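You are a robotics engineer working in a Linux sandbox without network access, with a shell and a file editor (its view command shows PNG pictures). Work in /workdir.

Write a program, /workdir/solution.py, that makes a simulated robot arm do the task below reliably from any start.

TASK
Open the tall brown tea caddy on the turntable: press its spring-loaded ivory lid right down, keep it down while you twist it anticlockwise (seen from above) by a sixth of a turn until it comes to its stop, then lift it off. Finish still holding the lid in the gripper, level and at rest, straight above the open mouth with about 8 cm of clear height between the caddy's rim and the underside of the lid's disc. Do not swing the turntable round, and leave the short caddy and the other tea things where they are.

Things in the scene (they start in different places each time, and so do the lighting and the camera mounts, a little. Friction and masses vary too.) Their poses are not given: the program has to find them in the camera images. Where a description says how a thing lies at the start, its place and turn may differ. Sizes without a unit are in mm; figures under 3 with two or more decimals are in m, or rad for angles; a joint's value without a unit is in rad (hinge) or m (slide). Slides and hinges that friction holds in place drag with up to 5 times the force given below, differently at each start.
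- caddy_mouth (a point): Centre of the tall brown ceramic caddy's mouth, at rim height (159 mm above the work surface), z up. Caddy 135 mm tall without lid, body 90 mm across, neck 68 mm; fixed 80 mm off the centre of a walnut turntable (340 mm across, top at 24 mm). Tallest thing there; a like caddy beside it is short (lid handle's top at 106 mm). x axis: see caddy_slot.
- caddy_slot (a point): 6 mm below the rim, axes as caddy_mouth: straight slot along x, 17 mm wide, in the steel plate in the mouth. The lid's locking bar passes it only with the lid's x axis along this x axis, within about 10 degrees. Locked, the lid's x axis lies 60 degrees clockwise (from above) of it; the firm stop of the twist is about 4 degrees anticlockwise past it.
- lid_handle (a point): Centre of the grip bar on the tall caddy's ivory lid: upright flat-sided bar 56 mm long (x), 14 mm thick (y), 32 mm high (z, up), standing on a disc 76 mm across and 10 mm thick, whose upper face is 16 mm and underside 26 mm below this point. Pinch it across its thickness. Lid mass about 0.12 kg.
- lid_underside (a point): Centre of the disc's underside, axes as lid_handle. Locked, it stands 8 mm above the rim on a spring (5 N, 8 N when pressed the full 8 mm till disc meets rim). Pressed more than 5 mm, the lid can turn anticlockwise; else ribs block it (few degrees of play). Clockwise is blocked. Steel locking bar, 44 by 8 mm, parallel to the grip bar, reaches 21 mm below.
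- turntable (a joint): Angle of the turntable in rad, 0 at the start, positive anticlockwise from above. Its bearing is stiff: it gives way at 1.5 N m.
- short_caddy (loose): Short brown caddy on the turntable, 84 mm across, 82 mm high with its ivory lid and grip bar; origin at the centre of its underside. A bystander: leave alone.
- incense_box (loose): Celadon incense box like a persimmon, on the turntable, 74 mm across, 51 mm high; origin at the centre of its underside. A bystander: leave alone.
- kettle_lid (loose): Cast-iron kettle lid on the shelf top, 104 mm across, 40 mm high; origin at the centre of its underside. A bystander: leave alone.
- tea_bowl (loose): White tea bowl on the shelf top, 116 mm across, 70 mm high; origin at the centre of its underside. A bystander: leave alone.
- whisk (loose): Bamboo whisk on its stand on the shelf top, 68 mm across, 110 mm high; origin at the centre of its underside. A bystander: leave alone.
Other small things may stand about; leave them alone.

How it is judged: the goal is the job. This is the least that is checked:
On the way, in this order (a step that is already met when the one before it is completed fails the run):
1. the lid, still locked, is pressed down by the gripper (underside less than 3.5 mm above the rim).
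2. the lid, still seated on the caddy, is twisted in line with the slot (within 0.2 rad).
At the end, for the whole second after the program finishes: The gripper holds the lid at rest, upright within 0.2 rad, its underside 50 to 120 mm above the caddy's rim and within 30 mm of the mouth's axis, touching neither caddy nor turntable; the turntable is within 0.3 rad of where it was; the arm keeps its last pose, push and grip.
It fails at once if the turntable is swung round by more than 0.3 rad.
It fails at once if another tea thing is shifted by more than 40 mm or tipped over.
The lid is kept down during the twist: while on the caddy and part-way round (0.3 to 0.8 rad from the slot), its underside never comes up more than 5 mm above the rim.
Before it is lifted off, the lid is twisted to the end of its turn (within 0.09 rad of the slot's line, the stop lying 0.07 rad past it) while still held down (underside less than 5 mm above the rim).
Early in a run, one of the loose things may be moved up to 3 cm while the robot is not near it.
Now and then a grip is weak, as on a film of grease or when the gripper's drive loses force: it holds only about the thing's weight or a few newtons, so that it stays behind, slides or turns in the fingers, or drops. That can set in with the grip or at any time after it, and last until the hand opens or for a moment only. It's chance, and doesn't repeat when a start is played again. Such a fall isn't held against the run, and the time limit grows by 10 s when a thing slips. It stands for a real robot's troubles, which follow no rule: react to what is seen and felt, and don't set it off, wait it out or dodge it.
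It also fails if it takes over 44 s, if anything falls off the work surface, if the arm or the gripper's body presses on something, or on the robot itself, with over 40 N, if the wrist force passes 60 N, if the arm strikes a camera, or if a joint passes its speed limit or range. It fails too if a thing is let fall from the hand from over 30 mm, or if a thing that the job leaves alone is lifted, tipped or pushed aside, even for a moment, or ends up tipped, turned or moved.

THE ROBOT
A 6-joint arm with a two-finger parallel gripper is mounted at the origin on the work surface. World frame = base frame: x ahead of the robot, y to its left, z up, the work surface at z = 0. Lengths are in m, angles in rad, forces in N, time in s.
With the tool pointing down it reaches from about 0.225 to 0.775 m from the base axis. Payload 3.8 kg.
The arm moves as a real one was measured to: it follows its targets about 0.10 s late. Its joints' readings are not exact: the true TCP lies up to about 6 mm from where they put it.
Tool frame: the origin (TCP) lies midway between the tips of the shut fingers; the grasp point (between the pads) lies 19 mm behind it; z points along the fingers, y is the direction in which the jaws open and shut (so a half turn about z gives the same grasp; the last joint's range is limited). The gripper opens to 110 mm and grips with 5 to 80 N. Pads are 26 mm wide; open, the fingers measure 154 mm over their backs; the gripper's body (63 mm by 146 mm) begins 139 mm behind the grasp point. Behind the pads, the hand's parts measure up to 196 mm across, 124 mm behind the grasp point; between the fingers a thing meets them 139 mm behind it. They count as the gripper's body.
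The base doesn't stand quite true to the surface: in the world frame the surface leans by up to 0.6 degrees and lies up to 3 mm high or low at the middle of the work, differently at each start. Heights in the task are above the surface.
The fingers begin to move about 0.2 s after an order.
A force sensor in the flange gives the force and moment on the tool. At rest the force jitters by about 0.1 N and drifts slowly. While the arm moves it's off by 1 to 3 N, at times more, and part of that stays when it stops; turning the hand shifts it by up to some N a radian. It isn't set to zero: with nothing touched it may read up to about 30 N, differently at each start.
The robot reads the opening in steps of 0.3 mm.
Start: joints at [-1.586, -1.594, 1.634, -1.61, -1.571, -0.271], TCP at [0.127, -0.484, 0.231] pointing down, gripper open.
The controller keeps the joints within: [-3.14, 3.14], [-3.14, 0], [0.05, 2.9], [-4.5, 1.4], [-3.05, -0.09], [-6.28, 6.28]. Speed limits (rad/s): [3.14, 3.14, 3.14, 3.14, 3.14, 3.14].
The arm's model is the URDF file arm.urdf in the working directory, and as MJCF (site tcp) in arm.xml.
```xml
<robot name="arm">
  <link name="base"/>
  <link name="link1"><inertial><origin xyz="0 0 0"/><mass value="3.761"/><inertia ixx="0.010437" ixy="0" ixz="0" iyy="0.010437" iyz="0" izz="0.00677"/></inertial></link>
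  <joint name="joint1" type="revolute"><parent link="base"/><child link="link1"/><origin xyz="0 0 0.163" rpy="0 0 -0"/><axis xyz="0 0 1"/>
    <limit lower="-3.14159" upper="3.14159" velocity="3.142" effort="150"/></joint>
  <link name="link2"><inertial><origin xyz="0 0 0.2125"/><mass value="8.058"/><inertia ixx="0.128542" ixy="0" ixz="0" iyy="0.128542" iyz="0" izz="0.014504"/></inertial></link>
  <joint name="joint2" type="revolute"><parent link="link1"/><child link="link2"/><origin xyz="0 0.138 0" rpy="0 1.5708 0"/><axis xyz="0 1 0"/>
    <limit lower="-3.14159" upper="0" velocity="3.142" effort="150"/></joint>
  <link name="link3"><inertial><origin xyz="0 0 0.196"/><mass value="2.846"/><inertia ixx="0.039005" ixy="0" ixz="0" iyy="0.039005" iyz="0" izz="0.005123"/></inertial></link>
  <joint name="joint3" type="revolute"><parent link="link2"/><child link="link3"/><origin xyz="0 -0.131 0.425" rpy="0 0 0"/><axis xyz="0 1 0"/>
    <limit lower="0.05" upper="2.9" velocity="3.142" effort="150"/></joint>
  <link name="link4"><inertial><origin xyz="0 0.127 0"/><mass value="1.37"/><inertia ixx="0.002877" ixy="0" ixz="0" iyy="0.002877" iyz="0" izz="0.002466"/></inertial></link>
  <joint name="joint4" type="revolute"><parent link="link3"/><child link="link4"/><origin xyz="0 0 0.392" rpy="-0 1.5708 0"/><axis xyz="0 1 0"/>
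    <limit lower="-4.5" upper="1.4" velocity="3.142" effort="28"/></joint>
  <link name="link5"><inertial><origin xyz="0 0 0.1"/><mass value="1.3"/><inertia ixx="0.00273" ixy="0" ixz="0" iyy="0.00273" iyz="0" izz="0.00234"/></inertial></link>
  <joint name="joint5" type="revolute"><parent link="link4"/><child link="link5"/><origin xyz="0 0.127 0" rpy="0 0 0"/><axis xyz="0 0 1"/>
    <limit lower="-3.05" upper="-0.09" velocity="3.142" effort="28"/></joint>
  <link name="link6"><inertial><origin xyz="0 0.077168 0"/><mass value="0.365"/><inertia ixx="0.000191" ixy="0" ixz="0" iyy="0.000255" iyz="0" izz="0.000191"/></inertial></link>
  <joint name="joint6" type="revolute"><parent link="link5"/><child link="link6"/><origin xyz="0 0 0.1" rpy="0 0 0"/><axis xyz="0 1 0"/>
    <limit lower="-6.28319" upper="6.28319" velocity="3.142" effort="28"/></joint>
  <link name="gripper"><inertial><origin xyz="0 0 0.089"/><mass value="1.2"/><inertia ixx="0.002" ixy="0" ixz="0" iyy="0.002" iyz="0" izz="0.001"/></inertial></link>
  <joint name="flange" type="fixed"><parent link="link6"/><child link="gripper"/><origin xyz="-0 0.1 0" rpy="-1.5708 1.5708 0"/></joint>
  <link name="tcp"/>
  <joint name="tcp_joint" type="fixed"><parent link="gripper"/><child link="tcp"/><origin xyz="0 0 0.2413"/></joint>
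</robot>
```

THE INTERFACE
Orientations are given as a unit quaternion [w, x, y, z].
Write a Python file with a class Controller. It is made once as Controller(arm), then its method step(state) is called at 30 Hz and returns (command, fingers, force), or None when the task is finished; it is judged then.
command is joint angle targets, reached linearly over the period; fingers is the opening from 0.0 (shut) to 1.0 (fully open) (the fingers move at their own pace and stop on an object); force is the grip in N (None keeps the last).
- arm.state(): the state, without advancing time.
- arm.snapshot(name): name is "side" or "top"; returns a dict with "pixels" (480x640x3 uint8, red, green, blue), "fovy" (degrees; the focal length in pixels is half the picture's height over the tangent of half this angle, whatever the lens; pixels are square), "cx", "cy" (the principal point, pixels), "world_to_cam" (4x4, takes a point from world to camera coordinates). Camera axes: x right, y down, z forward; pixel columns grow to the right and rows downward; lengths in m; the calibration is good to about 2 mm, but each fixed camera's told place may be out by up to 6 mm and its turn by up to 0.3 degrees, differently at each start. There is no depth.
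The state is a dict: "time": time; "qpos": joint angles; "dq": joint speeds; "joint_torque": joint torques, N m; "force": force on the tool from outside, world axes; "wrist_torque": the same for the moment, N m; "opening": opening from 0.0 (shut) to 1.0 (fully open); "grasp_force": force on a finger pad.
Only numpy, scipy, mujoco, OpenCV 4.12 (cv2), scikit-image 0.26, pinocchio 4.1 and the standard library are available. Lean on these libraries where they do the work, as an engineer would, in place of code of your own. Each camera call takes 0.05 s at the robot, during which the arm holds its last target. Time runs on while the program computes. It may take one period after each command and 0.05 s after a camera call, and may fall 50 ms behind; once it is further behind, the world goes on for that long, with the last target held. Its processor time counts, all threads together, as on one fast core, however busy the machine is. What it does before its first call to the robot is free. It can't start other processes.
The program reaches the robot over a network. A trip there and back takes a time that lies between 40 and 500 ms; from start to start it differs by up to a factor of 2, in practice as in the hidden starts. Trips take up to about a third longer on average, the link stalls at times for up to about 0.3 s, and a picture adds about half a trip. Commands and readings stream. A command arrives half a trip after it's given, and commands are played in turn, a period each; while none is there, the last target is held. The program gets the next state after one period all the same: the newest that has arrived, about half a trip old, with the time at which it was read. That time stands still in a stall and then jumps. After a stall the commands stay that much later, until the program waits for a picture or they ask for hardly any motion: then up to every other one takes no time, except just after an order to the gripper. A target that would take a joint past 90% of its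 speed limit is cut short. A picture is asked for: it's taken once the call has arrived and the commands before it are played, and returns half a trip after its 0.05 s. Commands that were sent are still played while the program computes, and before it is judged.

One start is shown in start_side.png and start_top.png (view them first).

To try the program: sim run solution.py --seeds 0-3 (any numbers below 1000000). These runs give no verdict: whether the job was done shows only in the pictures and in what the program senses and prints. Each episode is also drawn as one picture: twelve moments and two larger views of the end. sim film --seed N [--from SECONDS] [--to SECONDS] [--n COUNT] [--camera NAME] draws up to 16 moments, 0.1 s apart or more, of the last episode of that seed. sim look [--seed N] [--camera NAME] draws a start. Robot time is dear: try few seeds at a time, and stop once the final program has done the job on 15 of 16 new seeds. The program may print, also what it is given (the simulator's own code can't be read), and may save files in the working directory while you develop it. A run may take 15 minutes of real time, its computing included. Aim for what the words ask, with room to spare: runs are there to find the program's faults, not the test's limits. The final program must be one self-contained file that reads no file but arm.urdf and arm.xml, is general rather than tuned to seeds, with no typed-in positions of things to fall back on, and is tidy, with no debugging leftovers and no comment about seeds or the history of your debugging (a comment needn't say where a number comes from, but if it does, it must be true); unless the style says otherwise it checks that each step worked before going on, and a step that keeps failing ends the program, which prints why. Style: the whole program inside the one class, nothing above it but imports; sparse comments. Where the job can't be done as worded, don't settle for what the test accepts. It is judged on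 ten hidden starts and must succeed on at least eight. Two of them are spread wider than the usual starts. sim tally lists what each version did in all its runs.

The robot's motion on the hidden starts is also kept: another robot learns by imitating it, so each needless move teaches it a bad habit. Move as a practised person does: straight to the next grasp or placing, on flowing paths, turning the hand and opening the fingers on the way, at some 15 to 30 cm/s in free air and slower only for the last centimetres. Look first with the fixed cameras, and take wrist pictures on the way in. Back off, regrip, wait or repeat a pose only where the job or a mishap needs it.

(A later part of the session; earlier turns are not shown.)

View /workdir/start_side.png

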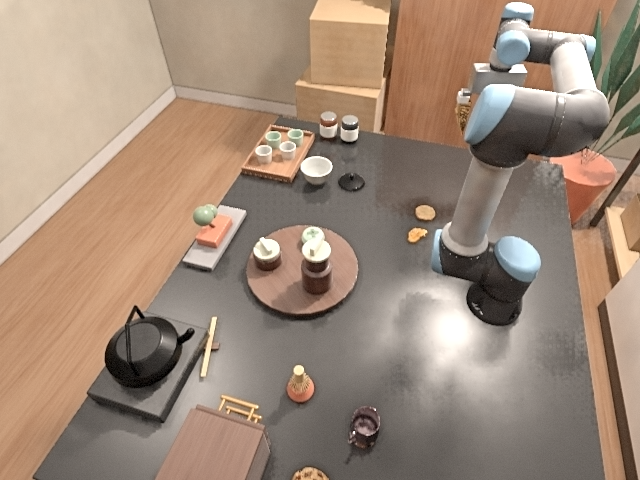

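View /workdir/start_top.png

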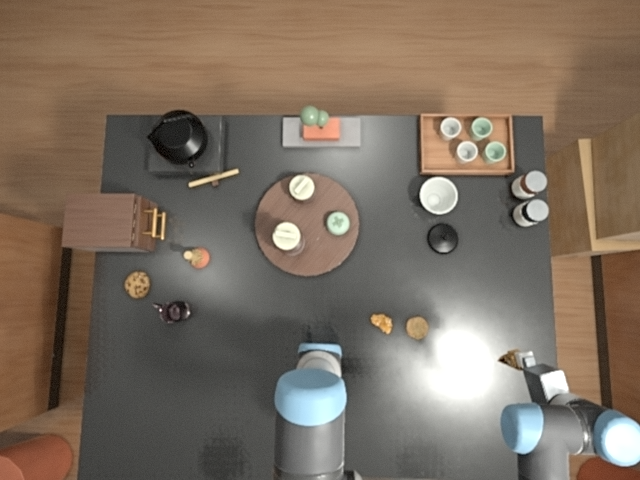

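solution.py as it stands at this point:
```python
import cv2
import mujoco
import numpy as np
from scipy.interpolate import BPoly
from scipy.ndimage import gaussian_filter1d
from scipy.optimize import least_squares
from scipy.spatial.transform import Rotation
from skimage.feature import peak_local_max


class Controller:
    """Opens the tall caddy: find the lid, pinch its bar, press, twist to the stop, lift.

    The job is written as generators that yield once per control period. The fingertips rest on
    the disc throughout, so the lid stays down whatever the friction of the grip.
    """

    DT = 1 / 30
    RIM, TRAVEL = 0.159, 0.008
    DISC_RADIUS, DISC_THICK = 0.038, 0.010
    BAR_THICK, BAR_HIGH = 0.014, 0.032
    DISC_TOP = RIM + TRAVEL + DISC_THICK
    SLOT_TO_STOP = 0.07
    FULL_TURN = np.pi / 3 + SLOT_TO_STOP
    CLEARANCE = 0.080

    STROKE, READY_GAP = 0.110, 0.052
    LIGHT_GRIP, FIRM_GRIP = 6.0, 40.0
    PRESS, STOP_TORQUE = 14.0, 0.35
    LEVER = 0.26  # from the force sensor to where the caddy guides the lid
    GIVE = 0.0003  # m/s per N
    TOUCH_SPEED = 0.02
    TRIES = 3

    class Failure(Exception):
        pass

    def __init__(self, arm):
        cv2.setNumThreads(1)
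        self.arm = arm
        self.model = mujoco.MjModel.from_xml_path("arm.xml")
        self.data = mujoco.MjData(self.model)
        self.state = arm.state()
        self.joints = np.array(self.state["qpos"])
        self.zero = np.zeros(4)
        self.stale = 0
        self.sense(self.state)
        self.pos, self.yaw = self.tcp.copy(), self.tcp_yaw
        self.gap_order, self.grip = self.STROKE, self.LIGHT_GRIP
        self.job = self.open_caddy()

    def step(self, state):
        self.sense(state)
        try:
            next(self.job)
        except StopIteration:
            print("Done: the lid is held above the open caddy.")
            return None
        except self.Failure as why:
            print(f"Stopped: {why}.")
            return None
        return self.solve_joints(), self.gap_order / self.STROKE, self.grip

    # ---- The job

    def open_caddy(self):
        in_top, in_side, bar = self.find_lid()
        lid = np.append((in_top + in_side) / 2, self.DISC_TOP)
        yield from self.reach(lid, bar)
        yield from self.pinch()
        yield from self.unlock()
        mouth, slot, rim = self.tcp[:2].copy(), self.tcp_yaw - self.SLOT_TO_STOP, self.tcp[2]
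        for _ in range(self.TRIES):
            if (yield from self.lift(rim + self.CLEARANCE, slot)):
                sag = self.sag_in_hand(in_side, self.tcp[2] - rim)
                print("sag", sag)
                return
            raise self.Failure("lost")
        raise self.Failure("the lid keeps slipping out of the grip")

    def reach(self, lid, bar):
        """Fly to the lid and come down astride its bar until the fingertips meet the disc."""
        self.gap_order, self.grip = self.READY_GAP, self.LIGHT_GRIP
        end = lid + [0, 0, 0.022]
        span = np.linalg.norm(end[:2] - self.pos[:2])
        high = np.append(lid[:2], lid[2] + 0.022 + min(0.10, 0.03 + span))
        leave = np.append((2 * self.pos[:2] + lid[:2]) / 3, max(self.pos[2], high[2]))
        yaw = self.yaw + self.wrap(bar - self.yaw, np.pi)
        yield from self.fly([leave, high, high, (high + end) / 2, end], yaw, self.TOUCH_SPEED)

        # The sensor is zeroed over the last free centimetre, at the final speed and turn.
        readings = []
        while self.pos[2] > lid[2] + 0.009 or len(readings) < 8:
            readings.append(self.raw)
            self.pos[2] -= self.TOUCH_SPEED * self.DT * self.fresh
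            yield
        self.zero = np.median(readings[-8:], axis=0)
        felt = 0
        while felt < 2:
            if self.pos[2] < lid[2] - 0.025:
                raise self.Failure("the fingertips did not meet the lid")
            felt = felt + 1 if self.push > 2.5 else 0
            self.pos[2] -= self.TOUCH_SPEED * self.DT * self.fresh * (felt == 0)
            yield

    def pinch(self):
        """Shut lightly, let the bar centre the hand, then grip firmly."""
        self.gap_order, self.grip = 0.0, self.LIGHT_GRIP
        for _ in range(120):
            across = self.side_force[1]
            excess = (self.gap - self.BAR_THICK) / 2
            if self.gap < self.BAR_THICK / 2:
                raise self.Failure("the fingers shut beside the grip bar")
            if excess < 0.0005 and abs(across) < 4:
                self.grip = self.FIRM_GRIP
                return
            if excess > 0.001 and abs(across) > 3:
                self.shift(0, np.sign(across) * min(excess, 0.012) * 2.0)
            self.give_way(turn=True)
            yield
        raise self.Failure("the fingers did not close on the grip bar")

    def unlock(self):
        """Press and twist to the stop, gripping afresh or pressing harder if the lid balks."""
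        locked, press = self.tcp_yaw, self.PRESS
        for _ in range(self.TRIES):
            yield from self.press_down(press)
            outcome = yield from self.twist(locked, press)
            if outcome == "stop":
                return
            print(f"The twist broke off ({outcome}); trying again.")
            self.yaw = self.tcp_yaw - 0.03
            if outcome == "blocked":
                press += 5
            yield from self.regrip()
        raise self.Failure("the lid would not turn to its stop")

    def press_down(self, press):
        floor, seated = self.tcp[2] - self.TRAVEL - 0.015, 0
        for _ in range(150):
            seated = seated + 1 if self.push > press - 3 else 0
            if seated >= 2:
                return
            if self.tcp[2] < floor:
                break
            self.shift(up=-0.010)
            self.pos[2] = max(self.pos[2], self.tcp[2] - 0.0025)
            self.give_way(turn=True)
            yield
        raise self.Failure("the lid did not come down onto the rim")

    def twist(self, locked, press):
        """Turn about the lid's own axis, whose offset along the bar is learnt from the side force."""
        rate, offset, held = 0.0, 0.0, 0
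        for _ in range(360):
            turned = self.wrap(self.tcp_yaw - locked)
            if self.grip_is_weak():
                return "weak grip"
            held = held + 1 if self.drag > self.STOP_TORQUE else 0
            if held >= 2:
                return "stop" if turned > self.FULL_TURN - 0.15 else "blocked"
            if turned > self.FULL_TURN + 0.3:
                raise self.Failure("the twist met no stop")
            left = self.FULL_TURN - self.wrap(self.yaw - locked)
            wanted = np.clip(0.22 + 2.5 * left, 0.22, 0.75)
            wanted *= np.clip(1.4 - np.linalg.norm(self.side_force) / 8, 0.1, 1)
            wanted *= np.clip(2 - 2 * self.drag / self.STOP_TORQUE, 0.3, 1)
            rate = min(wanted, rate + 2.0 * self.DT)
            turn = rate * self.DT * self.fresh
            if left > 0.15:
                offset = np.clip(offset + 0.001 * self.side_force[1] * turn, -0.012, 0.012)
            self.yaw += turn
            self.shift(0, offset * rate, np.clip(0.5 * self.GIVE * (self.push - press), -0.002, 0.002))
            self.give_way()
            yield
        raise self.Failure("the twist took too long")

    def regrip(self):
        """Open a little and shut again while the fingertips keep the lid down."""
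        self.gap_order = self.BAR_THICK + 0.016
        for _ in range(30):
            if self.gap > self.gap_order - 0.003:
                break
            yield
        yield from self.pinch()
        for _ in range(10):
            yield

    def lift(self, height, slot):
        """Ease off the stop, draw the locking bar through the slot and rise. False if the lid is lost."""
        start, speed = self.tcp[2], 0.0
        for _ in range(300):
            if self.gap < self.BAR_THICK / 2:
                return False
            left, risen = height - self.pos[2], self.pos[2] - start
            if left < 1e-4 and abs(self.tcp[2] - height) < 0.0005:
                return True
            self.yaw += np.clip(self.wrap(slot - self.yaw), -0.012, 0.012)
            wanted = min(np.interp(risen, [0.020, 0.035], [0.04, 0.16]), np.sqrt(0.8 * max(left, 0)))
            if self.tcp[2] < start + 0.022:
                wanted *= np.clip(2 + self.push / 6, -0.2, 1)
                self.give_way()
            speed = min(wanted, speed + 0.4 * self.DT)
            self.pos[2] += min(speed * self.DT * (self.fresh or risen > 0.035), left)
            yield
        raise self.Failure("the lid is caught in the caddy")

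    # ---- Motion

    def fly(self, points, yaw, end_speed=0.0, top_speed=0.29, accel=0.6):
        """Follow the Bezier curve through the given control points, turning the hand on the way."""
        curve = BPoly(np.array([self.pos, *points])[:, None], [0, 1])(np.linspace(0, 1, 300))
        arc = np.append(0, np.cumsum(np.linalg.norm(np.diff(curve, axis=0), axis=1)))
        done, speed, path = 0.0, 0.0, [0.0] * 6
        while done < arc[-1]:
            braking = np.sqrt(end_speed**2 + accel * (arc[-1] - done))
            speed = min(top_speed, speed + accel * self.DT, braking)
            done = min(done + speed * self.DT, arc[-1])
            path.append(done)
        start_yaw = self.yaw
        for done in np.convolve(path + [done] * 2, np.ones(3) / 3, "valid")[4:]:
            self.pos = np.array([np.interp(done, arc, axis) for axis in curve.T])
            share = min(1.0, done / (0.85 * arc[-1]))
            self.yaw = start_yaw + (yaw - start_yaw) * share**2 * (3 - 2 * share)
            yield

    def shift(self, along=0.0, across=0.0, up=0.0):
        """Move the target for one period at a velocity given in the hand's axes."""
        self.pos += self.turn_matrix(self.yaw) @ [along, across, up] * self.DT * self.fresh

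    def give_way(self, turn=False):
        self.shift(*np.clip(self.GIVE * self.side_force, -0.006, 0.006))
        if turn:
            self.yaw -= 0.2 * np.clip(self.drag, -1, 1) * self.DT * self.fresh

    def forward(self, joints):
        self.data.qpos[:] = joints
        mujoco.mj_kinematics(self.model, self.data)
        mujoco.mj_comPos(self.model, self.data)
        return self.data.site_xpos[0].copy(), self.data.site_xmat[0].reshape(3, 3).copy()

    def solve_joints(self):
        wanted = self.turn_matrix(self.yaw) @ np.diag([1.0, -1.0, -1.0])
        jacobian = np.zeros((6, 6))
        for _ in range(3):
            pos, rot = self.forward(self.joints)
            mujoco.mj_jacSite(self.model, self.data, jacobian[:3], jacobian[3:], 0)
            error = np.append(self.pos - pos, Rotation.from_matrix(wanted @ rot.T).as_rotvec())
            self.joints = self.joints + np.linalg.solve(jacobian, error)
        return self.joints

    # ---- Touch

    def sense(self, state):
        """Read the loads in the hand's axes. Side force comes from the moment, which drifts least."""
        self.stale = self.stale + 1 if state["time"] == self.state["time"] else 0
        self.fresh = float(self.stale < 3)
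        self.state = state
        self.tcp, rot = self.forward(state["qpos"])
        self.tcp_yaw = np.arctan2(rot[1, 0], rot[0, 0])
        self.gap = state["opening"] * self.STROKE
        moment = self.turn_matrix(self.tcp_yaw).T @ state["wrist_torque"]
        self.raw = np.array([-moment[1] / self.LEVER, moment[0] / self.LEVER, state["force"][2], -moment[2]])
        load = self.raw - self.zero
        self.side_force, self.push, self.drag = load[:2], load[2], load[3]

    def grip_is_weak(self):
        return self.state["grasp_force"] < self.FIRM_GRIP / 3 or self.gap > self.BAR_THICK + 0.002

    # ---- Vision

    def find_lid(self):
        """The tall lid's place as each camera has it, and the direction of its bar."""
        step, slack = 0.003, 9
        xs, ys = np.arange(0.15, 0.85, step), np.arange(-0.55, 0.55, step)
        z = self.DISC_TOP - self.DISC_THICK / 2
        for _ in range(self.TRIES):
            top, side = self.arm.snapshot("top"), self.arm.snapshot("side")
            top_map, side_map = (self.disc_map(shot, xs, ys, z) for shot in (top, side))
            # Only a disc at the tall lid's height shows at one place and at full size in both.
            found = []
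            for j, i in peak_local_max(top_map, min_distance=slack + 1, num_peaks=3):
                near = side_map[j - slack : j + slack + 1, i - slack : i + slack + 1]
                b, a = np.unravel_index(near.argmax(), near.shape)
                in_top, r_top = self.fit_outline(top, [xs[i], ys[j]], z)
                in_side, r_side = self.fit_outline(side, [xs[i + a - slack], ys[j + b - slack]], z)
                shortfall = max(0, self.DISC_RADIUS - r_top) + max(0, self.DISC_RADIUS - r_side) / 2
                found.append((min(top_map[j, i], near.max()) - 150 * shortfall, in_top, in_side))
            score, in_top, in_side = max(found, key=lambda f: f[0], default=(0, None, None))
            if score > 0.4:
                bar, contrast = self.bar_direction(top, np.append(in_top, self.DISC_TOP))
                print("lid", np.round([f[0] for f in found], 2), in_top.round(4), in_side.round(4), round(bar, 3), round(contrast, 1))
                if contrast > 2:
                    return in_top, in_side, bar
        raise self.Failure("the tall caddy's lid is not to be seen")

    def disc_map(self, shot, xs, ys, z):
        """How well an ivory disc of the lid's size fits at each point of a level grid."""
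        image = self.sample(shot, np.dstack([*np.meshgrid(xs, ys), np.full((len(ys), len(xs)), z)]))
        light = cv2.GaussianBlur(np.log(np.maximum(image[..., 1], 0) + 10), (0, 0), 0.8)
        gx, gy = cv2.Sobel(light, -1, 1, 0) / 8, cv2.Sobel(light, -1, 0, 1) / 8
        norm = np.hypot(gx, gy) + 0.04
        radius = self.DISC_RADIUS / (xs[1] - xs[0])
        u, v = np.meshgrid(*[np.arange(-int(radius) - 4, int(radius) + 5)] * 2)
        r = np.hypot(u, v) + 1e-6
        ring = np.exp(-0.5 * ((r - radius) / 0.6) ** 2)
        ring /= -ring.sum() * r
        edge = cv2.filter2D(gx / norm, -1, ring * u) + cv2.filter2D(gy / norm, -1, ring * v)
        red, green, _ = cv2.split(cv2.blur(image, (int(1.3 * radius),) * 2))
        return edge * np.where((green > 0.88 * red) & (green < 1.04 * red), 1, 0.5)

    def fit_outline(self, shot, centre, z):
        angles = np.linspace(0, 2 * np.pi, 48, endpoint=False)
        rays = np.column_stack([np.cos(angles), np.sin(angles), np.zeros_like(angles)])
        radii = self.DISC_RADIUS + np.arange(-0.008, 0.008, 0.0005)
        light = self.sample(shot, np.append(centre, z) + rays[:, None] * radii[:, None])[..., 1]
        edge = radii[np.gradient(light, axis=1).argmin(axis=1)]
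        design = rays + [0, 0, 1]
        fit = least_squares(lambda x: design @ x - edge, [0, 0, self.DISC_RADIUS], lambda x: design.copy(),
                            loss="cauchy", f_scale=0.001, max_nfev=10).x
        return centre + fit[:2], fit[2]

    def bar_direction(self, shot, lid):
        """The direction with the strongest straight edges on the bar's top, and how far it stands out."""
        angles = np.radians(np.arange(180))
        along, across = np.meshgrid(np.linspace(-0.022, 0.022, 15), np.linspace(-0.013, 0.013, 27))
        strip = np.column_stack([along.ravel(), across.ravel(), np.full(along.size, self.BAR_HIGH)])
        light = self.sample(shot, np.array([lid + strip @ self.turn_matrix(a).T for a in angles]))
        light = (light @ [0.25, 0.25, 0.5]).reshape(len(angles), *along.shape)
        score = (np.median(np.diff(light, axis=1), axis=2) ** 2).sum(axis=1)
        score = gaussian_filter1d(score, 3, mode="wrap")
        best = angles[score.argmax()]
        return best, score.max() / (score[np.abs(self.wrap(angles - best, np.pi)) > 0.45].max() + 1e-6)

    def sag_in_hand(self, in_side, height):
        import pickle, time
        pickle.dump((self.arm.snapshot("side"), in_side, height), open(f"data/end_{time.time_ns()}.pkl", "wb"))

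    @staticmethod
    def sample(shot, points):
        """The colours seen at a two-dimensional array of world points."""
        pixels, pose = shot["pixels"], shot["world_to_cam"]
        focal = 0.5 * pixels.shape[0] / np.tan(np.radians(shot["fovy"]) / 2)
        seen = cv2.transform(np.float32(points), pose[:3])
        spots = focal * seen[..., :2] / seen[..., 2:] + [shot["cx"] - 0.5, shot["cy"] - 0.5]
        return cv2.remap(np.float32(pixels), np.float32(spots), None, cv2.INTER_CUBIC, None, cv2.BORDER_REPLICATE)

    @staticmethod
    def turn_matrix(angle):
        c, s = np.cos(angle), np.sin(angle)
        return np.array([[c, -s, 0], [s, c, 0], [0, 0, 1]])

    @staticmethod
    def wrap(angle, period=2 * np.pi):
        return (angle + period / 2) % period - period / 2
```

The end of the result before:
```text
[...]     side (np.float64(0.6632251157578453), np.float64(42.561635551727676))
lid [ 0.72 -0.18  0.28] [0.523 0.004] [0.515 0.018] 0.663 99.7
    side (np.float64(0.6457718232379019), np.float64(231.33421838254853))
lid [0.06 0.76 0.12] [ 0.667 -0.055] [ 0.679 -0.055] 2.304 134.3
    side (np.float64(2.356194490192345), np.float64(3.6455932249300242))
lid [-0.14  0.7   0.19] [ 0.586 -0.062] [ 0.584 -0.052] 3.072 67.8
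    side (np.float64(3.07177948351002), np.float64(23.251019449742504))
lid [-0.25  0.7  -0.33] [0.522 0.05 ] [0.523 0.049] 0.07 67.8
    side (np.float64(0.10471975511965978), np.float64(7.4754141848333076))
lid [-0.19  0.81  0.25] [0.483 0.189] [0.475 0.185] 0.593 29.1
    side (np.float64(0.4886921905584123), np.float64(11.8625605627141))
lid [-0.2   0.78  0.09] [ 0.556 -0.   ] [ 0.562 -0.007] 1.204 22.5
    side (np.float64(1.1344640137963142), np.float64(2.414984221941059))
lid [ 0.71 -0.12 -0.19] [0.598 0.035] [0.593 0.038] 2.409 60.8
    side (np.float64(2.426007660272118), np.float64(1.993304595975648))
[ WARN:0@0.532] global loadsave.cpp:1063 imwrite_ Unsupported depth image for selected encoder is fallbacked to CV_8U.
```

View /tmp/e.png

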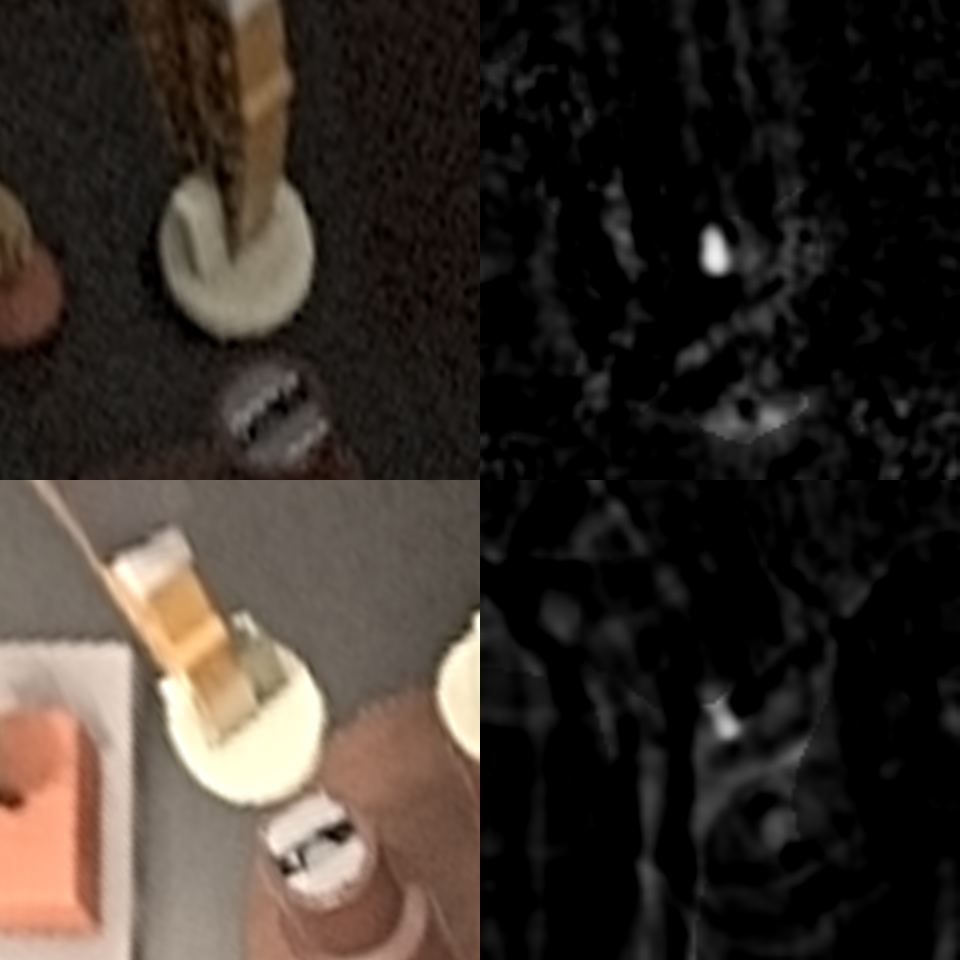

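```bash
cd /workdir; python - <<'E'
s=open('solution.py').read()
a=s.index("    def open_caddy"); b=s.index("    # ---- Motion")
s=s[:a]+'''    def open_caddy(self):
        in_top, in_side, bar, side = self.find_lid()
        locked_height = self.underside_height(side, in_side, self.RIM + self.TRAVEL)
        rim_in_side = (locked_height or self.RIM + self.TRAVEL) - self.TRAVEL
        yield from self.reach(np.append((in_top + in_side) / 2, self.DISC_TOP), bar)
        yield from self.pinch()
        yield from self.unlock()
        seat, slot = self.tcp.copy(), self.tcp_yaw - self.SLOT_TO_STOP
        for _ in range(self.TRIES):
            if (yield from self.lift(seat[2], slot)):
                seen = self.underside_height(self.arm.snapshot("side"), in_side, rim_in_side + self.CLEARANCE)
                print("seen", seen and seen - rim_in_side)
                self.sense(self.arm.state())
                sagging = seen is not None and seen < rim_in_side + self.CLEARANCE - 0.007
                if self.holding() and not sagging:
                    return
            print("The lid slipped; taking it again.")
            if (yield from self.set_back(seat[2])):
                yield from self.regrip()
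            else:
                yield from self.fetch_dropped(seat, slot, in_side, rim_in_side)
        raise self.Failure("the lid keeps slipping in the grip")

    def reach(self, lid, bar):
        """Fly to the lid and come down astride its bar until the fingertips meet the disc."""
        self.gap_order, self.grip = self.READY_GAP, self.LIGHT_GRIP
        end = lid + [0, 0, 0.018]
        span = np.linalg.norm(end[:2] - self.pos[:2])
        high = end + [0, 0, min(0.10, 0.03 + span)]
        leave = np.append((2 * self.pos[:2] + lid[:2]) / 3, max(self.pos[2], high[2]))
        yaw = self.yaw + self.wrap(bar - self.yaw, np.pi)
        yield from self.fly([leave, high, high, (high + end) / 2, end], yaw, self.TOUCH_SPEED)

        # The sensor is zeroed over the last free centimetre, at the final speed and turn.
        readings = []
        while self.tcp[2] > lid[2] + 0.011 or len(readings) < 8:
            readings.append(self.raw)
            self.shift(up=-self.TOUCH_SPEED * (self.pos[2] > lid[2]))
            yield
            if len(readings) > 90:
                raise self.Failure("the hand is held up above the lid")
        self.zero = np.median(readings[-8:], axis=0)
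        yield
        while self.push < 2.5:
            if self.pos[2] < lid[2] - 0.025:
                raise self.Failure("the fingertips did not meet the lid")
            self.shift(up=-self.TOUCH_SPEED)
            yield
        if self.tcp[2] > lid[2] + 0.015:
            raise self.Failure("the fingers came down on top of the grip bar")

    def pinch(self):
        """Shut lightly, let the bar centre the hand, then grip firmly."""
        self.gap_order, self.grip = 0.0, self.LIGHT_GRIP
        for _ in range(90):
            across = self.side_force[1]
            excess = (self.gap - self.BAR_THICK) / 2
            if self.gap < self.BAR_THICK / 2:
                raise self.Failure("the fingers shut beside the grip bar")
            if excess < 0.0005 and abs(across) < 3.5:
                break
            if abs(across) > 3:
                self.shift(across=np.sign(across) * (0.002 + 2 * np.clip(excess, 0, 0.01)))
            self.give_way(turn=True)
            yield
        self.grip = self.FIRM_GRIP

    def unlock(self):
        """Press and twist to the stop, gripping afresh or pressing harder if the lid balks."""
        locked, press = self.tcp_yaw, self.PRESS
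        for _ in range(self.TRIES + 1):
            yield from self.press_down(press)
            outcome = yield from self.twist(locked, press)
            if outcome == "stop":
                return
            print(f"The twist broke off ({outcome}); trying again.")
            if outcome == "blocked":
                press += 4
                self.yaw = self.tcp_yaw - 0.04
            yield from self.regrip()
        raise self.Failure("the lid would not turn to its stop")

    def press_down(self, press):
        """The target leads the hand by just the arm's own flexing, which bounds the force."""
        floor, flex = self.tcp[2] - self.TRAVEL - 0.015, self.vertical_flex()
        for _ in range(150):
            if self.push > press - 3:
                self.pos[2] = self.tcp[2] - press * flex
                return
            if self.tcp[2] < floor:
                break
            self.shift(up=-0.015)
            self.pos[2] = max(self.pos[2], self.tcp[2] - (press + 9) * flex)
            self.give_way(turn=True)
            yield
        raise self.Failure("the lid did not come down onto the rim")

    def twist(self, locked, press):
        """Turn about the lid's own axis, whose offset along the bar is learnt from the side force."""
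        rate, offset, rubbing = 0.0, 0.0, []
        for _ in range(300):
            if not self.holding():
                return "weak grip"
            turned = self.wrap(self.tcp_yaw - locked)
            if turned > self.FULL_TURN - 0.09:
                if self.drag > np.median(rubbing or [0.1]) + self.STOP_TORQUE:
                    return "stop"
            elif self.drag > self.BLOCKED_TORQUE:
                return "stop" if turned > self.FULL_TURN - 0.15 else "blocked"
            elif 0.3 < turned < 0.9:
                rubbing.append(self.drag)
            if turned > self.FULL_TURN + 0.3:
                raise self.Failure("the twist met no stop")
            left = self.FULL_TURN - self.wrap(self.yaw - locked)
            wanted = np.clip(0.2 + 2.5 * left, 0.2, 0.75)
            wanted *= np.clip(1.5 - np.linalg.norm(self.side_force) / 8, 0.1, 1)
            rate = min(wanted, rate + 1.5 * self.DT)
            turn = rate * self.DT * self.fresh
            if left > 0.15:
                offset = np.clip(offset + 0.0015 * self.side_force[1] * turn, -0.012, 0.012)
            self.yaw += turn
            self.shift(across=offset * rate, up=np.clip(self.GIVE / 3 * (self.push - press), -0.002, 0.002))
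            self.give_way()
            yield
        raise self.Failure("the twist took too long")

    def lift(self, seat, slot):
        """Ease off the stop, draw the locking bar through the slot and rise. False if the grip fails."""
        height, speed = seat + self.CLEARANCE, 0.0
        for _ in range(240):
            if not self.holding():
                return False
            left, risen = height - self.pos[2], self.pos[2] - seat
            if left < 1e-4 and abs(self.tcp[2] - height) < 0.001:
                return True
            self.yaw += np.clip(self.wrap(slot - self.yaw), -0.012, 0.012)
            wanted = min(np.interp(risen, [0.020, 0.035], [0.04, 0.16]), np.sqrt(0.8 * max(left, 0)))
            if self.tcp[2] < seat + 0.022:
                wanted *= np.clip(2 + self.push / 6, -0.2, 1) * self.fresh
                self.give_way()
            speed = min(wanted, speed + 0.4 * self.DT)
            self.pos[2] += min(speed * self.DT, left)
            yield
        raise self.Failure("the lid is caught in the caddy")

    # ---- After a slip

    def regrip(self):
        """Open and shut again while the fingertips rest on the disc."""
        for _ in range(self.TRIES):
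            self.gap_order, self.grip = self.BAR_THICK + 0.020, self.FIRM_GRIP
            yield from self.until(lambda: self.gap > self.gap_order - 0.003)
            self.gap_order = 0.0
            if (yield from self.until(self.holding)):
                return
        raise self.Failure("the fingers cannot get a firm grip on the bar")

    def set_back(self, seat):
        """Lower the lid onto its spring, where it can be let go. False if it has left the hand."""
        speed = 0.0
        for _ in range(240):
            if self.gap < self.BAR_THICK / 2:
                return False
            left = self.pos[2] - (seat + self.TRAVEL / 2)
            if left <= 0:
                return True
            if self.push > self.PRESS:
                self.gap_order = self.BAR_THICK + 0.020
            speed = min(np.interp(left, [0.035, 0.055], [0.03, 0.12]), speed + 0.4 * self.DT)
            self.shift(up=-speed * np.clip(2 - self.push / 7, -0.2, 1))
            self.give_way()
            yield
        raise self.Failure("the lid would not go back into the mouth")

    def fetch_dropped(self, seat, slot, in_side, rim_in_side):
        self.gap_order = self.READY_GAP
        yield from self.fly([seat + [0, 0, self.CLEARANCE + 0.001]], slot)
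        yield from self.until(lambda: False)
        import pickle, time
        shot = self.arm.snapshot("side")
        pickle.dump((shot, in_side, 0.008), open(f"data/drop_{time.time_ns()}.pkl", "wb"))
        seen = self.underside_height(shot, in_side, rim_in_side + 0.025)
        print("dropped seen", seen and seen - rim_in_side)
        yield from self.reach(seat + [0, 0, self.TRAVEL], slot)
        yield from self.pinch()
        yield from self.until(self.holding)

    def until(self, test, periods=36):
        for _ in range(periods):
            if test():
                return True
            yield
        return False

'''+s[b:]
s=s.replace("PRESS, STOP_TORQUE = 14.0, 0.35","PRESS = 14.0\n    STOP_TORQUE, BLOCKED_TORQUE = 0.14, 0.4\n    JOINT_STIFFNESS = np.array([6000, 6000, 6000, 1400, 1400, 1400])  # N m/rad").replace("GIVE = 0.0003","GIVE = 0.0004")
s=s.replace("self.stale = 0\n","self.stale, self.recent = 0, []\n")
a=s.index("        self.raw = np.array"); b=s.index("    # ---- Vision")
s=s[:a]+'''        reading = [-moment[1] / self.LEVER, moment[0] / self.LEVER, state["force"][2], -moment[2]]
        if not self.stale or not self.recent:
            self.recent = self.recent[-2:] + [reading]
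        self.raw = np.median(self.recent, axis=0)
        load = self.raw - self.zero
        self.side_force, self.push, self.drag = load[:2], load[2], load[3]

    def holding(self):
        on_bar = self.BAR_THICK / 2 < self.gap < self.BAR_THICK + 0.003
        return on_bar and self.state["grasp_force"] > self.FIRM_GRIP / 2

'''+s[b:]
s=s.replace("    def solve_joints",'''    def vertical_flex(self):
        """How far the hand yields upward per newton, in m."""
        jacobian = np.zeros((3, 6))
        self.forward(self.joints)
        mujoco.mj_jacSite(self.model, self.data, jacobian, None, 0)
        return np.sum(jacobian[2] ** 2 / self.JOINT_STIFFNESS)

    def solve_joints''')
s=s.replace("return in_top, in_side, bar\n","return in_top, in_side, bar, side\n")
a=s.index("    def sag_in_hand"); b=s.index("    @staticmethod\n    def sample")
s=s[:a]+'''    def underside_height(self, shot, centre, expected):
        """Height of the disc's near lower edge, which the fingers never hide. None if it is unclear."""
        eye = np.linalg.inv(shot["world_to_cam"])[:2, 3] - centre
        angles = np.arctan2(eye[1], eye[0]) + np.linspace(-1.0, 1.0, 25)
        arc = centre + self.DISC_RADIUS * np.column_stack([np.cos(angles), np.sin(angles)])
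        heights = expected + np.arange(-0.036, 0.016, 0.001)
        points = np.array([np.column_stack([arc, np.full(len(arc), z)]) for z in heights])
        light = np.log(np.maximum(self.sample(shot, points)[..., 1], 0) + 10)
        rise = gaussian_filter1d(light, 2, axis=0, order=1)
        score = (rise / (np.abs(rise) + 0.04)).mean(axis=1)
        print("   edge", score.max().round(2))
        return heights[score.argmax()] if score.max() > 0.35 else None

'''+s[b:]
open('solution.py','w').write(s)
E
cat > t8.py <<'E'
import pickle,glob,numpy as np,cv2,solution
class A:
    def state(s): return pickle.load(open(sorted(glob.glob('data/cap*'))[0],'rb'))['s0']
c=solution.Controller(A()); T=[]
for f in sorted(glob.glob('data/end*')):
    shot,xy,h=pickle.load(open(f,'rb')); print(c.underside_height(shot,xy,.159+h)-.159)
for f in sorted(glob.glob('data/cap*')):
    d=pickle.load(open(f,'rb')); c.arm.snapshot=lambda n:d[n]; a,b,bar,s=c.find_lid(); print(c.underside_height(s,b,.167))
E
python t8.py | grep -v ^lid | paste - -;  cat solution.py wrap.py > dev.py; sim run dev.py --seeds 2-5
```

```text
   edge 0.8	0.07567136034286018
   edge 0.65	0.0787642798252963
   edge 0.74	0.16500000000000004
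   edge 0.75	0.16600000000000004
   edge 0.74	0.16500000000000004
   edge 0.79	0.16400000000000003
   edge 0.74	0.16600000000000004
   edge 0.74	0.16300000000000003
   edge 0.72	0.16500000000000004
   edge 0.79	0.16400000000000003
   edge 0.68	0.16300000000000003
   edge 0.69	0.16600000000000004
   edge 0.68	0.16400000000000003
   edge 0.66	0.16400000000000003
   edge 0.74	0.16300000000000003
   edge 0.73	0.16400000000000003
   edge 0.75	0.16300000000000003
   edge 0.77	0.16200000000000003
seed 2: ran (12.05 s)
  peaks (forces smoothed over 0.04 s; joint_speed as a share of its limit): {'wrist_N': 20.9, 'joint_speed': 0.24}
  printed:
    lid [-0.26  0.72 -0.11] [0.6577 0.1041] [0.6577 0.1112] 2.688 10.1
       edge 0.74
       edge 0.66
    seen 0.08300000000000005
    Done: the lid is held above the open caddy.
    data/log_1799213497731566307.pkl
    fly 0.00-3.82
    reach      5.12 side 0.2 push -0.8..0.1 drag -0.01..-0.00 | p [657.8 107.7 173.3] yaw 2.688 gap 51.9 gf 0..2
    pinch      6.08 side 6.5 push 3.3..5.7 drag -0.02..-0.00 | p [656.9 105.2 170.2] yaw 2.690 gap 14.1 gf 2..8
    press_down 6.62 side 6.7 push 4.5..11.0 drag -0.08..-0.02 | p [656.3 103.9 166.3] yaw 2.694 gap 12.1 gf 8..41
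    twist      8.98 side 9.6 push 10.6..18.8 drag -0.10..0.21 | p [654.  107.6 165.9] yaw -2.505 gap 12.1 gf 41..41
    lift       10.57 side 8.5 push -3.1..14.9 drag -0.04..0.26 | p [653.  108.2 244.6] yaw -2.568 gap 12.1 gf 40..40
seed 3: ran (12.08 s)
  peaks (forces smoothed over 0.04 s; joint_speed as a share of its limit): {'wrist_N': 21.41, 'joint_speed': 0.24}
  printed:
    lid [0.7  0.03 0.23] [0.5211 0.023 ] [0.5211 0.0269] 2.566 113.8
       edge 0.74
    The twist broke off (weak grip); trying again.
       edge 0.69
    seen 0.08200000000000005
    Done: the lid is held above the open caddy.
    data/log_1799213500692852025.pkl
    fly 0.00-3.33
    reach      4.76 side 0.2 push 0.2..0.8 drag 0.00..0.00 | p [521.2  25.  170.8] yaw 2.566 gap 51.9 gf 0..2
    pinch      5.16 side 1.1 push 3.2..4.5 drag -0.02..0.00 | p [521.4  25.  167.4] yaw 2.566 gap 23.2 gf 2..2
    press_down 5.92 side 7.6 push 3.7..10.9 drag -0.07..-0.01 | p [522.2  26.2 162.9] yaw 2.572 gap 12.1 gf 8..42
    twist      6.03 side 4.2 push 13.8..17.0 drag -0.01..-0.01 | p [522.5  26.2 162.6] yaw 2.573 gap 12.6 gf 25..25
    until      6.79 side 2.2 push 6.4..7.8 drag -0.02..0.01 | p [522.   26.3 162.2] yaw 2.583 gap 17.1 gf 3..3
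    press_down 6.99 side 1.9 push 6.7..10.2 drag -0.02..-0.01 | p [522.2  26.4 162. ] yaw 2.583 gap 11.8 gf 41..42
    twist      9.16 side 7.2 push 12.4..21.5 drag -0.02..0.16 | p [521.4  28.3 162. ] yaw -2.608 gap 11.8 gf 42..42
    lift       10.59 side 7.4 push -3.1..15.9 drag -0.03..0.20 | p [520.5  29.2 241. ] yaw -2.672 gap 11.8 gf 41..41
seed 4: ran (11.41 s)
  peaks (forces smoothed over 0.04 s; joint_speed as a share of its limit): {'wrist_N': 18.37, 'joint_speed': 0.24}
  printed:
    lid [-0.03  0.75 -0.06] [ 0.6556 -0.0273] [ 0.6585 -0.0228] 2.635 62.3
       edge 0.72
       edge 0.54
    seen 0.08200000000000005
    Done: the lid is held above the open caddy.
    data/log_1799213497621100408.pkl
    fly 0.00-3.51
    reach      4.94 side 0.8 push 0.8..1.5 drag -0.01..-0.00 | p [657.1 -25.1 175. ] yaw 2.635 gap 51.9 gf 0..2
    pinch      5.41 side 1.4 push 4.3..6.0 drag -0.01..-0.01 | p [657.2 -25.1 170.3] yaw 2.636 gap 26.2 gf 2..3
    press_down 6.04 side 8.0 push 5.4..10.9 drag -0.11..-0.01 | p [658.  -23.8 167.6] yaw 2.643 gap 12.1 gf 7..42
    twist      8.47 side 5.4 push 11.2..17.8 drag -0.07..0.11 | p [658.  -22.3 167. ] yaw -2.481 gap 12.1 gf 42..42
    lift       9.91 side 2.9 push -1.7..13.4 drag -0.03..0.60 | p [657.5 -21.9 245.3] yaw -2.543 gap 11.8 gf 41..41
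seed 5: ran (11.33 s)
  peaks (forces smoothed over 0.04 s; joint_speed as a share of its limit): {'wrist_N': 20.71, 'joint_speed': 0.46}
  printed:
    lid [-0.05  0.74  0.44] [0.5539 0.0472] [0.5545 0.051 ] 0.75 27.8
       edge 0.74
       edge 0.75
    seen 0.07900000000000004
    Done: the lid is held above the open caddy.
    data/log_1799213496070474809.pkl
    fly 0.00-3.62
    reach      4.97 side 0.2 push -0.6..0.3 drag 0.01..0.01 | p [554.2  49.1 172.7] yaw 0.751 gap 51.9 gf 0..2
    pinch      5.42 side 2.4 push 3.3..5.6 drag -0.00..0.02 | p [554.3  49.3 168.8] yaw 0.750 gap 19.9 gf 2..3
    press_down 6.12 side 4.4 push 5.2..7.1 drag -0.06..-0.01 | p [553.9  49.8 164.6] yaw 0.753 gap 12.1 gf 8..42
    twist      8.45 side 6.6 push 11.4..20.9 drag -0.02..0.12 | p [552.6  50.4 164.5] yaw 1.906 gap 12.1 gf 42..42
    lift       9.85 side 3.1 push -2.6..13.6 drag 0.04..0.26 | p [551.5  50.  243.3] yaw 1.843 gap 11.8 gf 41..41
seed 2 drawn, picture: /workdir/pics/film_24_2.png
seed 3 drawn, picture: /workdir/pics/film_24_3.png
seed 4 drawn, picture: /workdir/pics/film_24_4.png
seed 5 drawn, picture: /workdir/pics/film_24_5.png
4 run
```

```bash
cd /workdir; cat > t9.py <<'E'
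import pickle,sys,numpy as np
np.set_printoptions(suppress=True,precision=2,linewidth=200)
for l in pickle.load(open(sys.argv[1],'rb')):
    if float(sys.argv[2])<l['time']<float(sys.argv[3]): print('%.3f %-10s'%(l['time'],l['ph']),l['load'],l['p']*1e3,'%.1f'%(l['cp'][2]*1e3),'%.3f %.1f %.1f'%(l['y'],l['opening']*110,l['grasp_force']))
E
python t9.py data/log_1799213500692852025.pkl 5.1 7.1; echo; python t9.py data/log_1799213338136202006.pkl 6.1 6.7; python plot.py data/log_1799213497621100408.pkl
```

View /tmp/p.png

```text
5.125 pinch      [ 0.06 -0.86  4.55 -0.  ] [521.4   25.03 167.44] 167.0 2.566 35.3 2.4
5.158 pinch      [-0.   -1.13  4.55 -0.  ] [521.41  25.03 167.45] 167.0 2.566 23.2 2.4
5.192 press_down [-0.11 -1.3   4.4  -0.01] [521.47  25.11 167.48] 166.5 2.566 13.9 7.9
5.225 press_down [-0.66 -4.48  4.22 -0.02] [521.56  25.26 167.5 ] 166.0 2.566 13.9 7.8
5.258 press_down [-0.75 -6.79  3.68 -0.03] [521.58  25.31 167.5 ] 165.5 2.566 12.3 43.6
5.292 press_down [-0.66 -7.56  4.2  -0.07] [521.71  25.55 167.51] 165.5 2.566 12.1 40.9
5.325 press_down [-0.52 -7.56  4.2  -0.07] [521.75  25.57 167.42] 165.4 2.566 12.1 41.0
5.358 press_down [ 0.02 -7.05  5.77 -0.07] [521.77  25.59 167.18] 165.1 2.566 12.1 41.0
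5.392 press_down [ 0.12 -6.73  5.78 -0.07] [521.78  25.62 166.81] 164.8 2.567 12.1 41.0
5.425 press_down [ 0.12 -6.53  5.78 -0.07] [521.79  25.66 166.49] 164.5 2.567 12.1 41.0
5.458 press_down [ 0.08 -6.15  5.78 -0.06] [521.82  25.7  166.26] 164.2 2.567 12.1 41.1
5.492 press_down [ 0.08 -5.74  5.8  -0.06] [521.86  25.74 166.06] 164.0 2.567 12.1 41.1
5.525 press_down [ 0.36 -5.18  5.94 -0.06] [521.89  25.78 165.82] 163.8 2.568 12.1 41.1
5.558 press_down [ 0.52 -4.84  5.94 -0.06] [521.92  25.82 165.54] 163.5 2.568 12.1 41.1
5.592 press_down [ 0.52 -4.35  5.99 -0.05] [521.94  25.87 165.25] 163.2 2.569 12.1 41.1
5.625 press_down [ 0.51 -4.04  6.16 -0.05] [521.97  25.9  165.  ] 163.0 2.569 12.1 41.1
5.658 press_down [ 0.51 -3.59  6.22 -0.05] [522.    25.94 164.75] 162.7 2.569 12.1 41.1
5.692 press_down [ 0.59 -3.19  6.44 -0.04] [522.02  25.97 164.5 ] 162.5 2.570 12.1 41.1
5.725 press_down [ 0.69 -2.98  6.52 -0.04] [522.04  26.   164.24] 162.2 2.570 12.1 41.2
5.750 press_down [ 0.69 -2.71  6.96 -0.04] [522.05  26.03 164.04] 162.0 2.570 12.1 41.2
5.792 press_down [ 0.62 -2.49  6.96 -0.03] [522.07  26.06 163.72] 161.7 2.571 12.1 41.2
5.825 press_down [ 0.62 -2.19  6.85 -0.02] [522.09  26.08 163.46] 161.4 2.571 12.1 41.2
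5.858 press_down [ 0.66 -1.99  6.85 -0.02] [522.1   26.11 163.21] 161.2 2.571 12.1 41.2
5.892 press_down [ 0.66 -1.99  7.08 -0.03] [522.17  26.18 163.04] 161.0 2.572 12.1 41.5
5.925 press_down [ 2.33 -1.79 10.94 -0.03] [522.24  26.24 162.94] 160.9 2.572 12.1 41.6
5.958 twist      [ 3.45 -1.65 13.85 -0.01] [522.33  26.25 162.86] 161.6 2.572 11.8 41.8
5.992 twist      [ 4.17 -0.8  16.99 -0.01] [522.41  26.25 162.81] 161.6 2.572 11.8 42.1
6.025 twist      [ 4.17 -0.8  16.99 -0.01] [522.46  26.21 162.59] 161.7 2.573 12.6 24.6
6.058 until      [-0.5  -1.35  7.81 -0.01] [522.32  26.24 162.13] 161.7 2.573 13.3 13.4
6.083 until      [-0.8  -2.07  7.22 -0.01] [522.28  26.27 162.05] 161.7 2.573 13.6 11.2
6.125 until      [-0.73 -2.07  7.22 -0.01] [522.24  26.28 162.14] 161.7 2.575 13.6 9.7
6.158 until      [-0.74 -1.52  6.4  -0.01] [522.2   26.3  162.21] 161.7 2.578 13.6 9.3
6.192 until      [-0.74 -1.41  6.4  -0.02] [522.16  26.32 162.25] 161.7 2.580 13.6 9.1
6.217 until      [-0.87 -1.41  6.58 -0.02] [522.15  26.32 162.27] 161.7 2.581 13.6 9.1
6.258 until      [-0.9  -1.42  6.58 -0.02] [522.13  26.33 162.28] 161.7 2.582 13.6 9.1
6.292 until      [-0.92 -1.42  6.51 -0.02] [522.13  26.33 162.29] 161.7 2.582 13.6 9.1
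6.325 until      [-0.92 -1.38  6.51 -0.02] [522.12  26.34 162.28] 161.7 2.583 14.1 3.5
6.358 until      [-0.17 -0.84  6.56 -0.  ] [522.05  26.29 162.26] 161.7 2.583 20.4 3.3
6.392 until      [-0.11  0.28  6.63 -0.  ] [522.01  26.26 162.25] 161.7 2.583 27.2 3.3
6.425 until      [-0.03  0.28  6.63  0.01] [522.    26.24 162.24] 161.7 2.583 30.5 3.3
6.458 until      [ 0.02  0.26  6.72 -0.  ] [521.99  26.24 162.24] 161.7 2.583 32.2 3.3
6.492 until      [0.03 0.26 6.75 0.01] [521.99  26.23 162.24] 161.7 2.583 33.0 3.4
6.525 until      [0.03 0.36 6.85 0.  ] [521.98  26.22 162.24] 161.7 2.583 33.5 3.3
6.558 until      [0.01 0.4  6.85 0.01] [521.98  26.23 162.24] 161.7 2.583 33.7 3.3
6.592 until      [-0.01  0.36  6.85  0.  ] [521.99  26.23 162.25] 161.7 2.583 33.7 3.3
6.617 until      [-0.01  0.02  6.87  0.01] [522.    26.25 162.25] 161.7 2.583 33.7 3.3
6.658 until      [-0.01  0.02  6.9   0.01] [521.99  26.24 162.24] 161.7 2.583 34.0 3.3
6.692 until      [-0.    0.28  6.9   0.01] [521.99  26.24 162.24] 161.7 2.583 34.0 3.3
6.725 until      [0.03 0.28 6.85 0.01] [521.99  26.23 162.24] 161.7 2.583 33.2 3.3
6.758 until      [0.03 0.2  6.79 0.  ] [521.99  26.25 162.25] 161.7 2.583 27.2 3.3
6.792 until      [-0.02 -0.17  6.85 -0.  ] [522.01  26.28 162.25] 161.7 2.583 17.1 3.3
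6.825 press_down [-0.02 -0.62  6.78 -0.01] [522.07  26.35 162.28] 161.2 2.583 11.8 41.4
6.858 press_down [-0.02 -1.17  6.69 -0.01] [522.07  26.36 162.27] 160.7 2.583 11.8 41.4
6.892 press_down [-0.12 -1.17  6.69 -0.01] [522.07  26.36 162.27] 160.2 2.583 11.8 41.4
6.925 press_down [-0.12 -1.17  6.77 -0.02] [522.07  26.35 162.26] 160.2 2.583 11.8 41.4
6.958 press_down [-0.01 -1.22  7.16 -0.02] [522.11  26.38 162.16] 160.1 2.583 11.8 41.5
6.992 press_down [ 1.43 -1.22 10.16 -0.02] [522.15  26.42 162.01] 160.0 2.583 11.8 41.7
7.025 twist      [ 3.75 -0.16 15.25 -0.02] [522.24  26.4  161.91] 160.7 2.583 11.8 41.8
7.058 twist      [ 4.48  0.44 18.81 -0.01] [522.34  26.39 161.86] 160.7 2.583 11.8 41.9
7.092 twist      [ 4.8   0.71 20.68 -0.01] [522.4   26.37 161.83] 160.7 2.583 11.8 41.9

6.125 press_down [ 0.79 -2.75  6.49 -0.03] [522.06  25.99 164.1 ] 161.7 2.572 12.1 41.0
6.158 press_down [ 0.81 -2.56  6.83 -0.04] [522.07  26.01 163.78] 161.3 2.572 12.1 41.0
6.192 press_down [ 0.72 -2.37  7.22 -0.04] [522.09  26.02 163.46] 161.0 2.572 12.1 41.0
6.217 press_down [ 1.16 -3.11  8.68 -0.03] [522.1   26.04 163.21] 160.7 2.572 12.1 41.1
6.258 press_down [ 3.39 -2.78 14.17 -0.03] [522.22  26.16 162.97] 160.5 2.572 12.1 41.5
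6.292 press_down [ 0.11 -2.11  7.75 -0.05] [522.31  26.15 162.82] 160.3 2.573 12.1 32.0
6.325 press_down [-0.06 -2.34  7.4  -0.04] [522.25  26.07 162.35] 160.0 2.573 13.3 14.4
6.358 press_down [ 0.12 -2.61  8.76 -0.03] [522.26  26.1  161.97] 159.6 2.573 13.6 11.6
6.392 press_down [ 0.42 -2.54  9.96 -0.04] [522.3   26.14 161.72] 159.3 2.573 13.6 10.7
6.425 press_down [ 0.65 -2.13 11.2  -0.02] [522.35  26.16 161.54] 159.0 2.574 13.6 10.4
6.458 regrip     [ 0.81 -1.62 12.53 -0.03] [522.39  26.14 161.36] 159.0 2.574 13.6 10.3
6.492 regrip     [ 0.93 -1.17 13.87 -0.02] [522.45  26.12 161.16] 159.0 2.574 13.9 10.4
6.525 regrip     [ 0.97 -0.64 15.22 -0.02] [522.51  26.09 160.96] 159.0 2.574 13.9 10.6
6.558 regrip     [ 1.01 -0.29 16.68 -0.04] [522.57  26.06 160.77] 159.0 2.573 13.9 10.7
6.592 regrip     [ 0.77 -0.14 17.69 -0.04] [522.63  26.04 160.64] 159.0 2.565 13.9 10.7
6.617 regrip     [ 0.61 -0.11 17.78 -0.03] [522.66  26.03 160.6 ] 159.0 2.558 14.1 10.6
6.658 regrip     [ 0.47 -0.04 17.41 -0.03] [522.7   25.99 160.58] 159.0 2.551 14.1 10.3
6.692 regrip     [ 0.5  -0.01 17.37 -0.04] [522.72  25.98 160.57] 159.0 2.548 14.1 10.2
```

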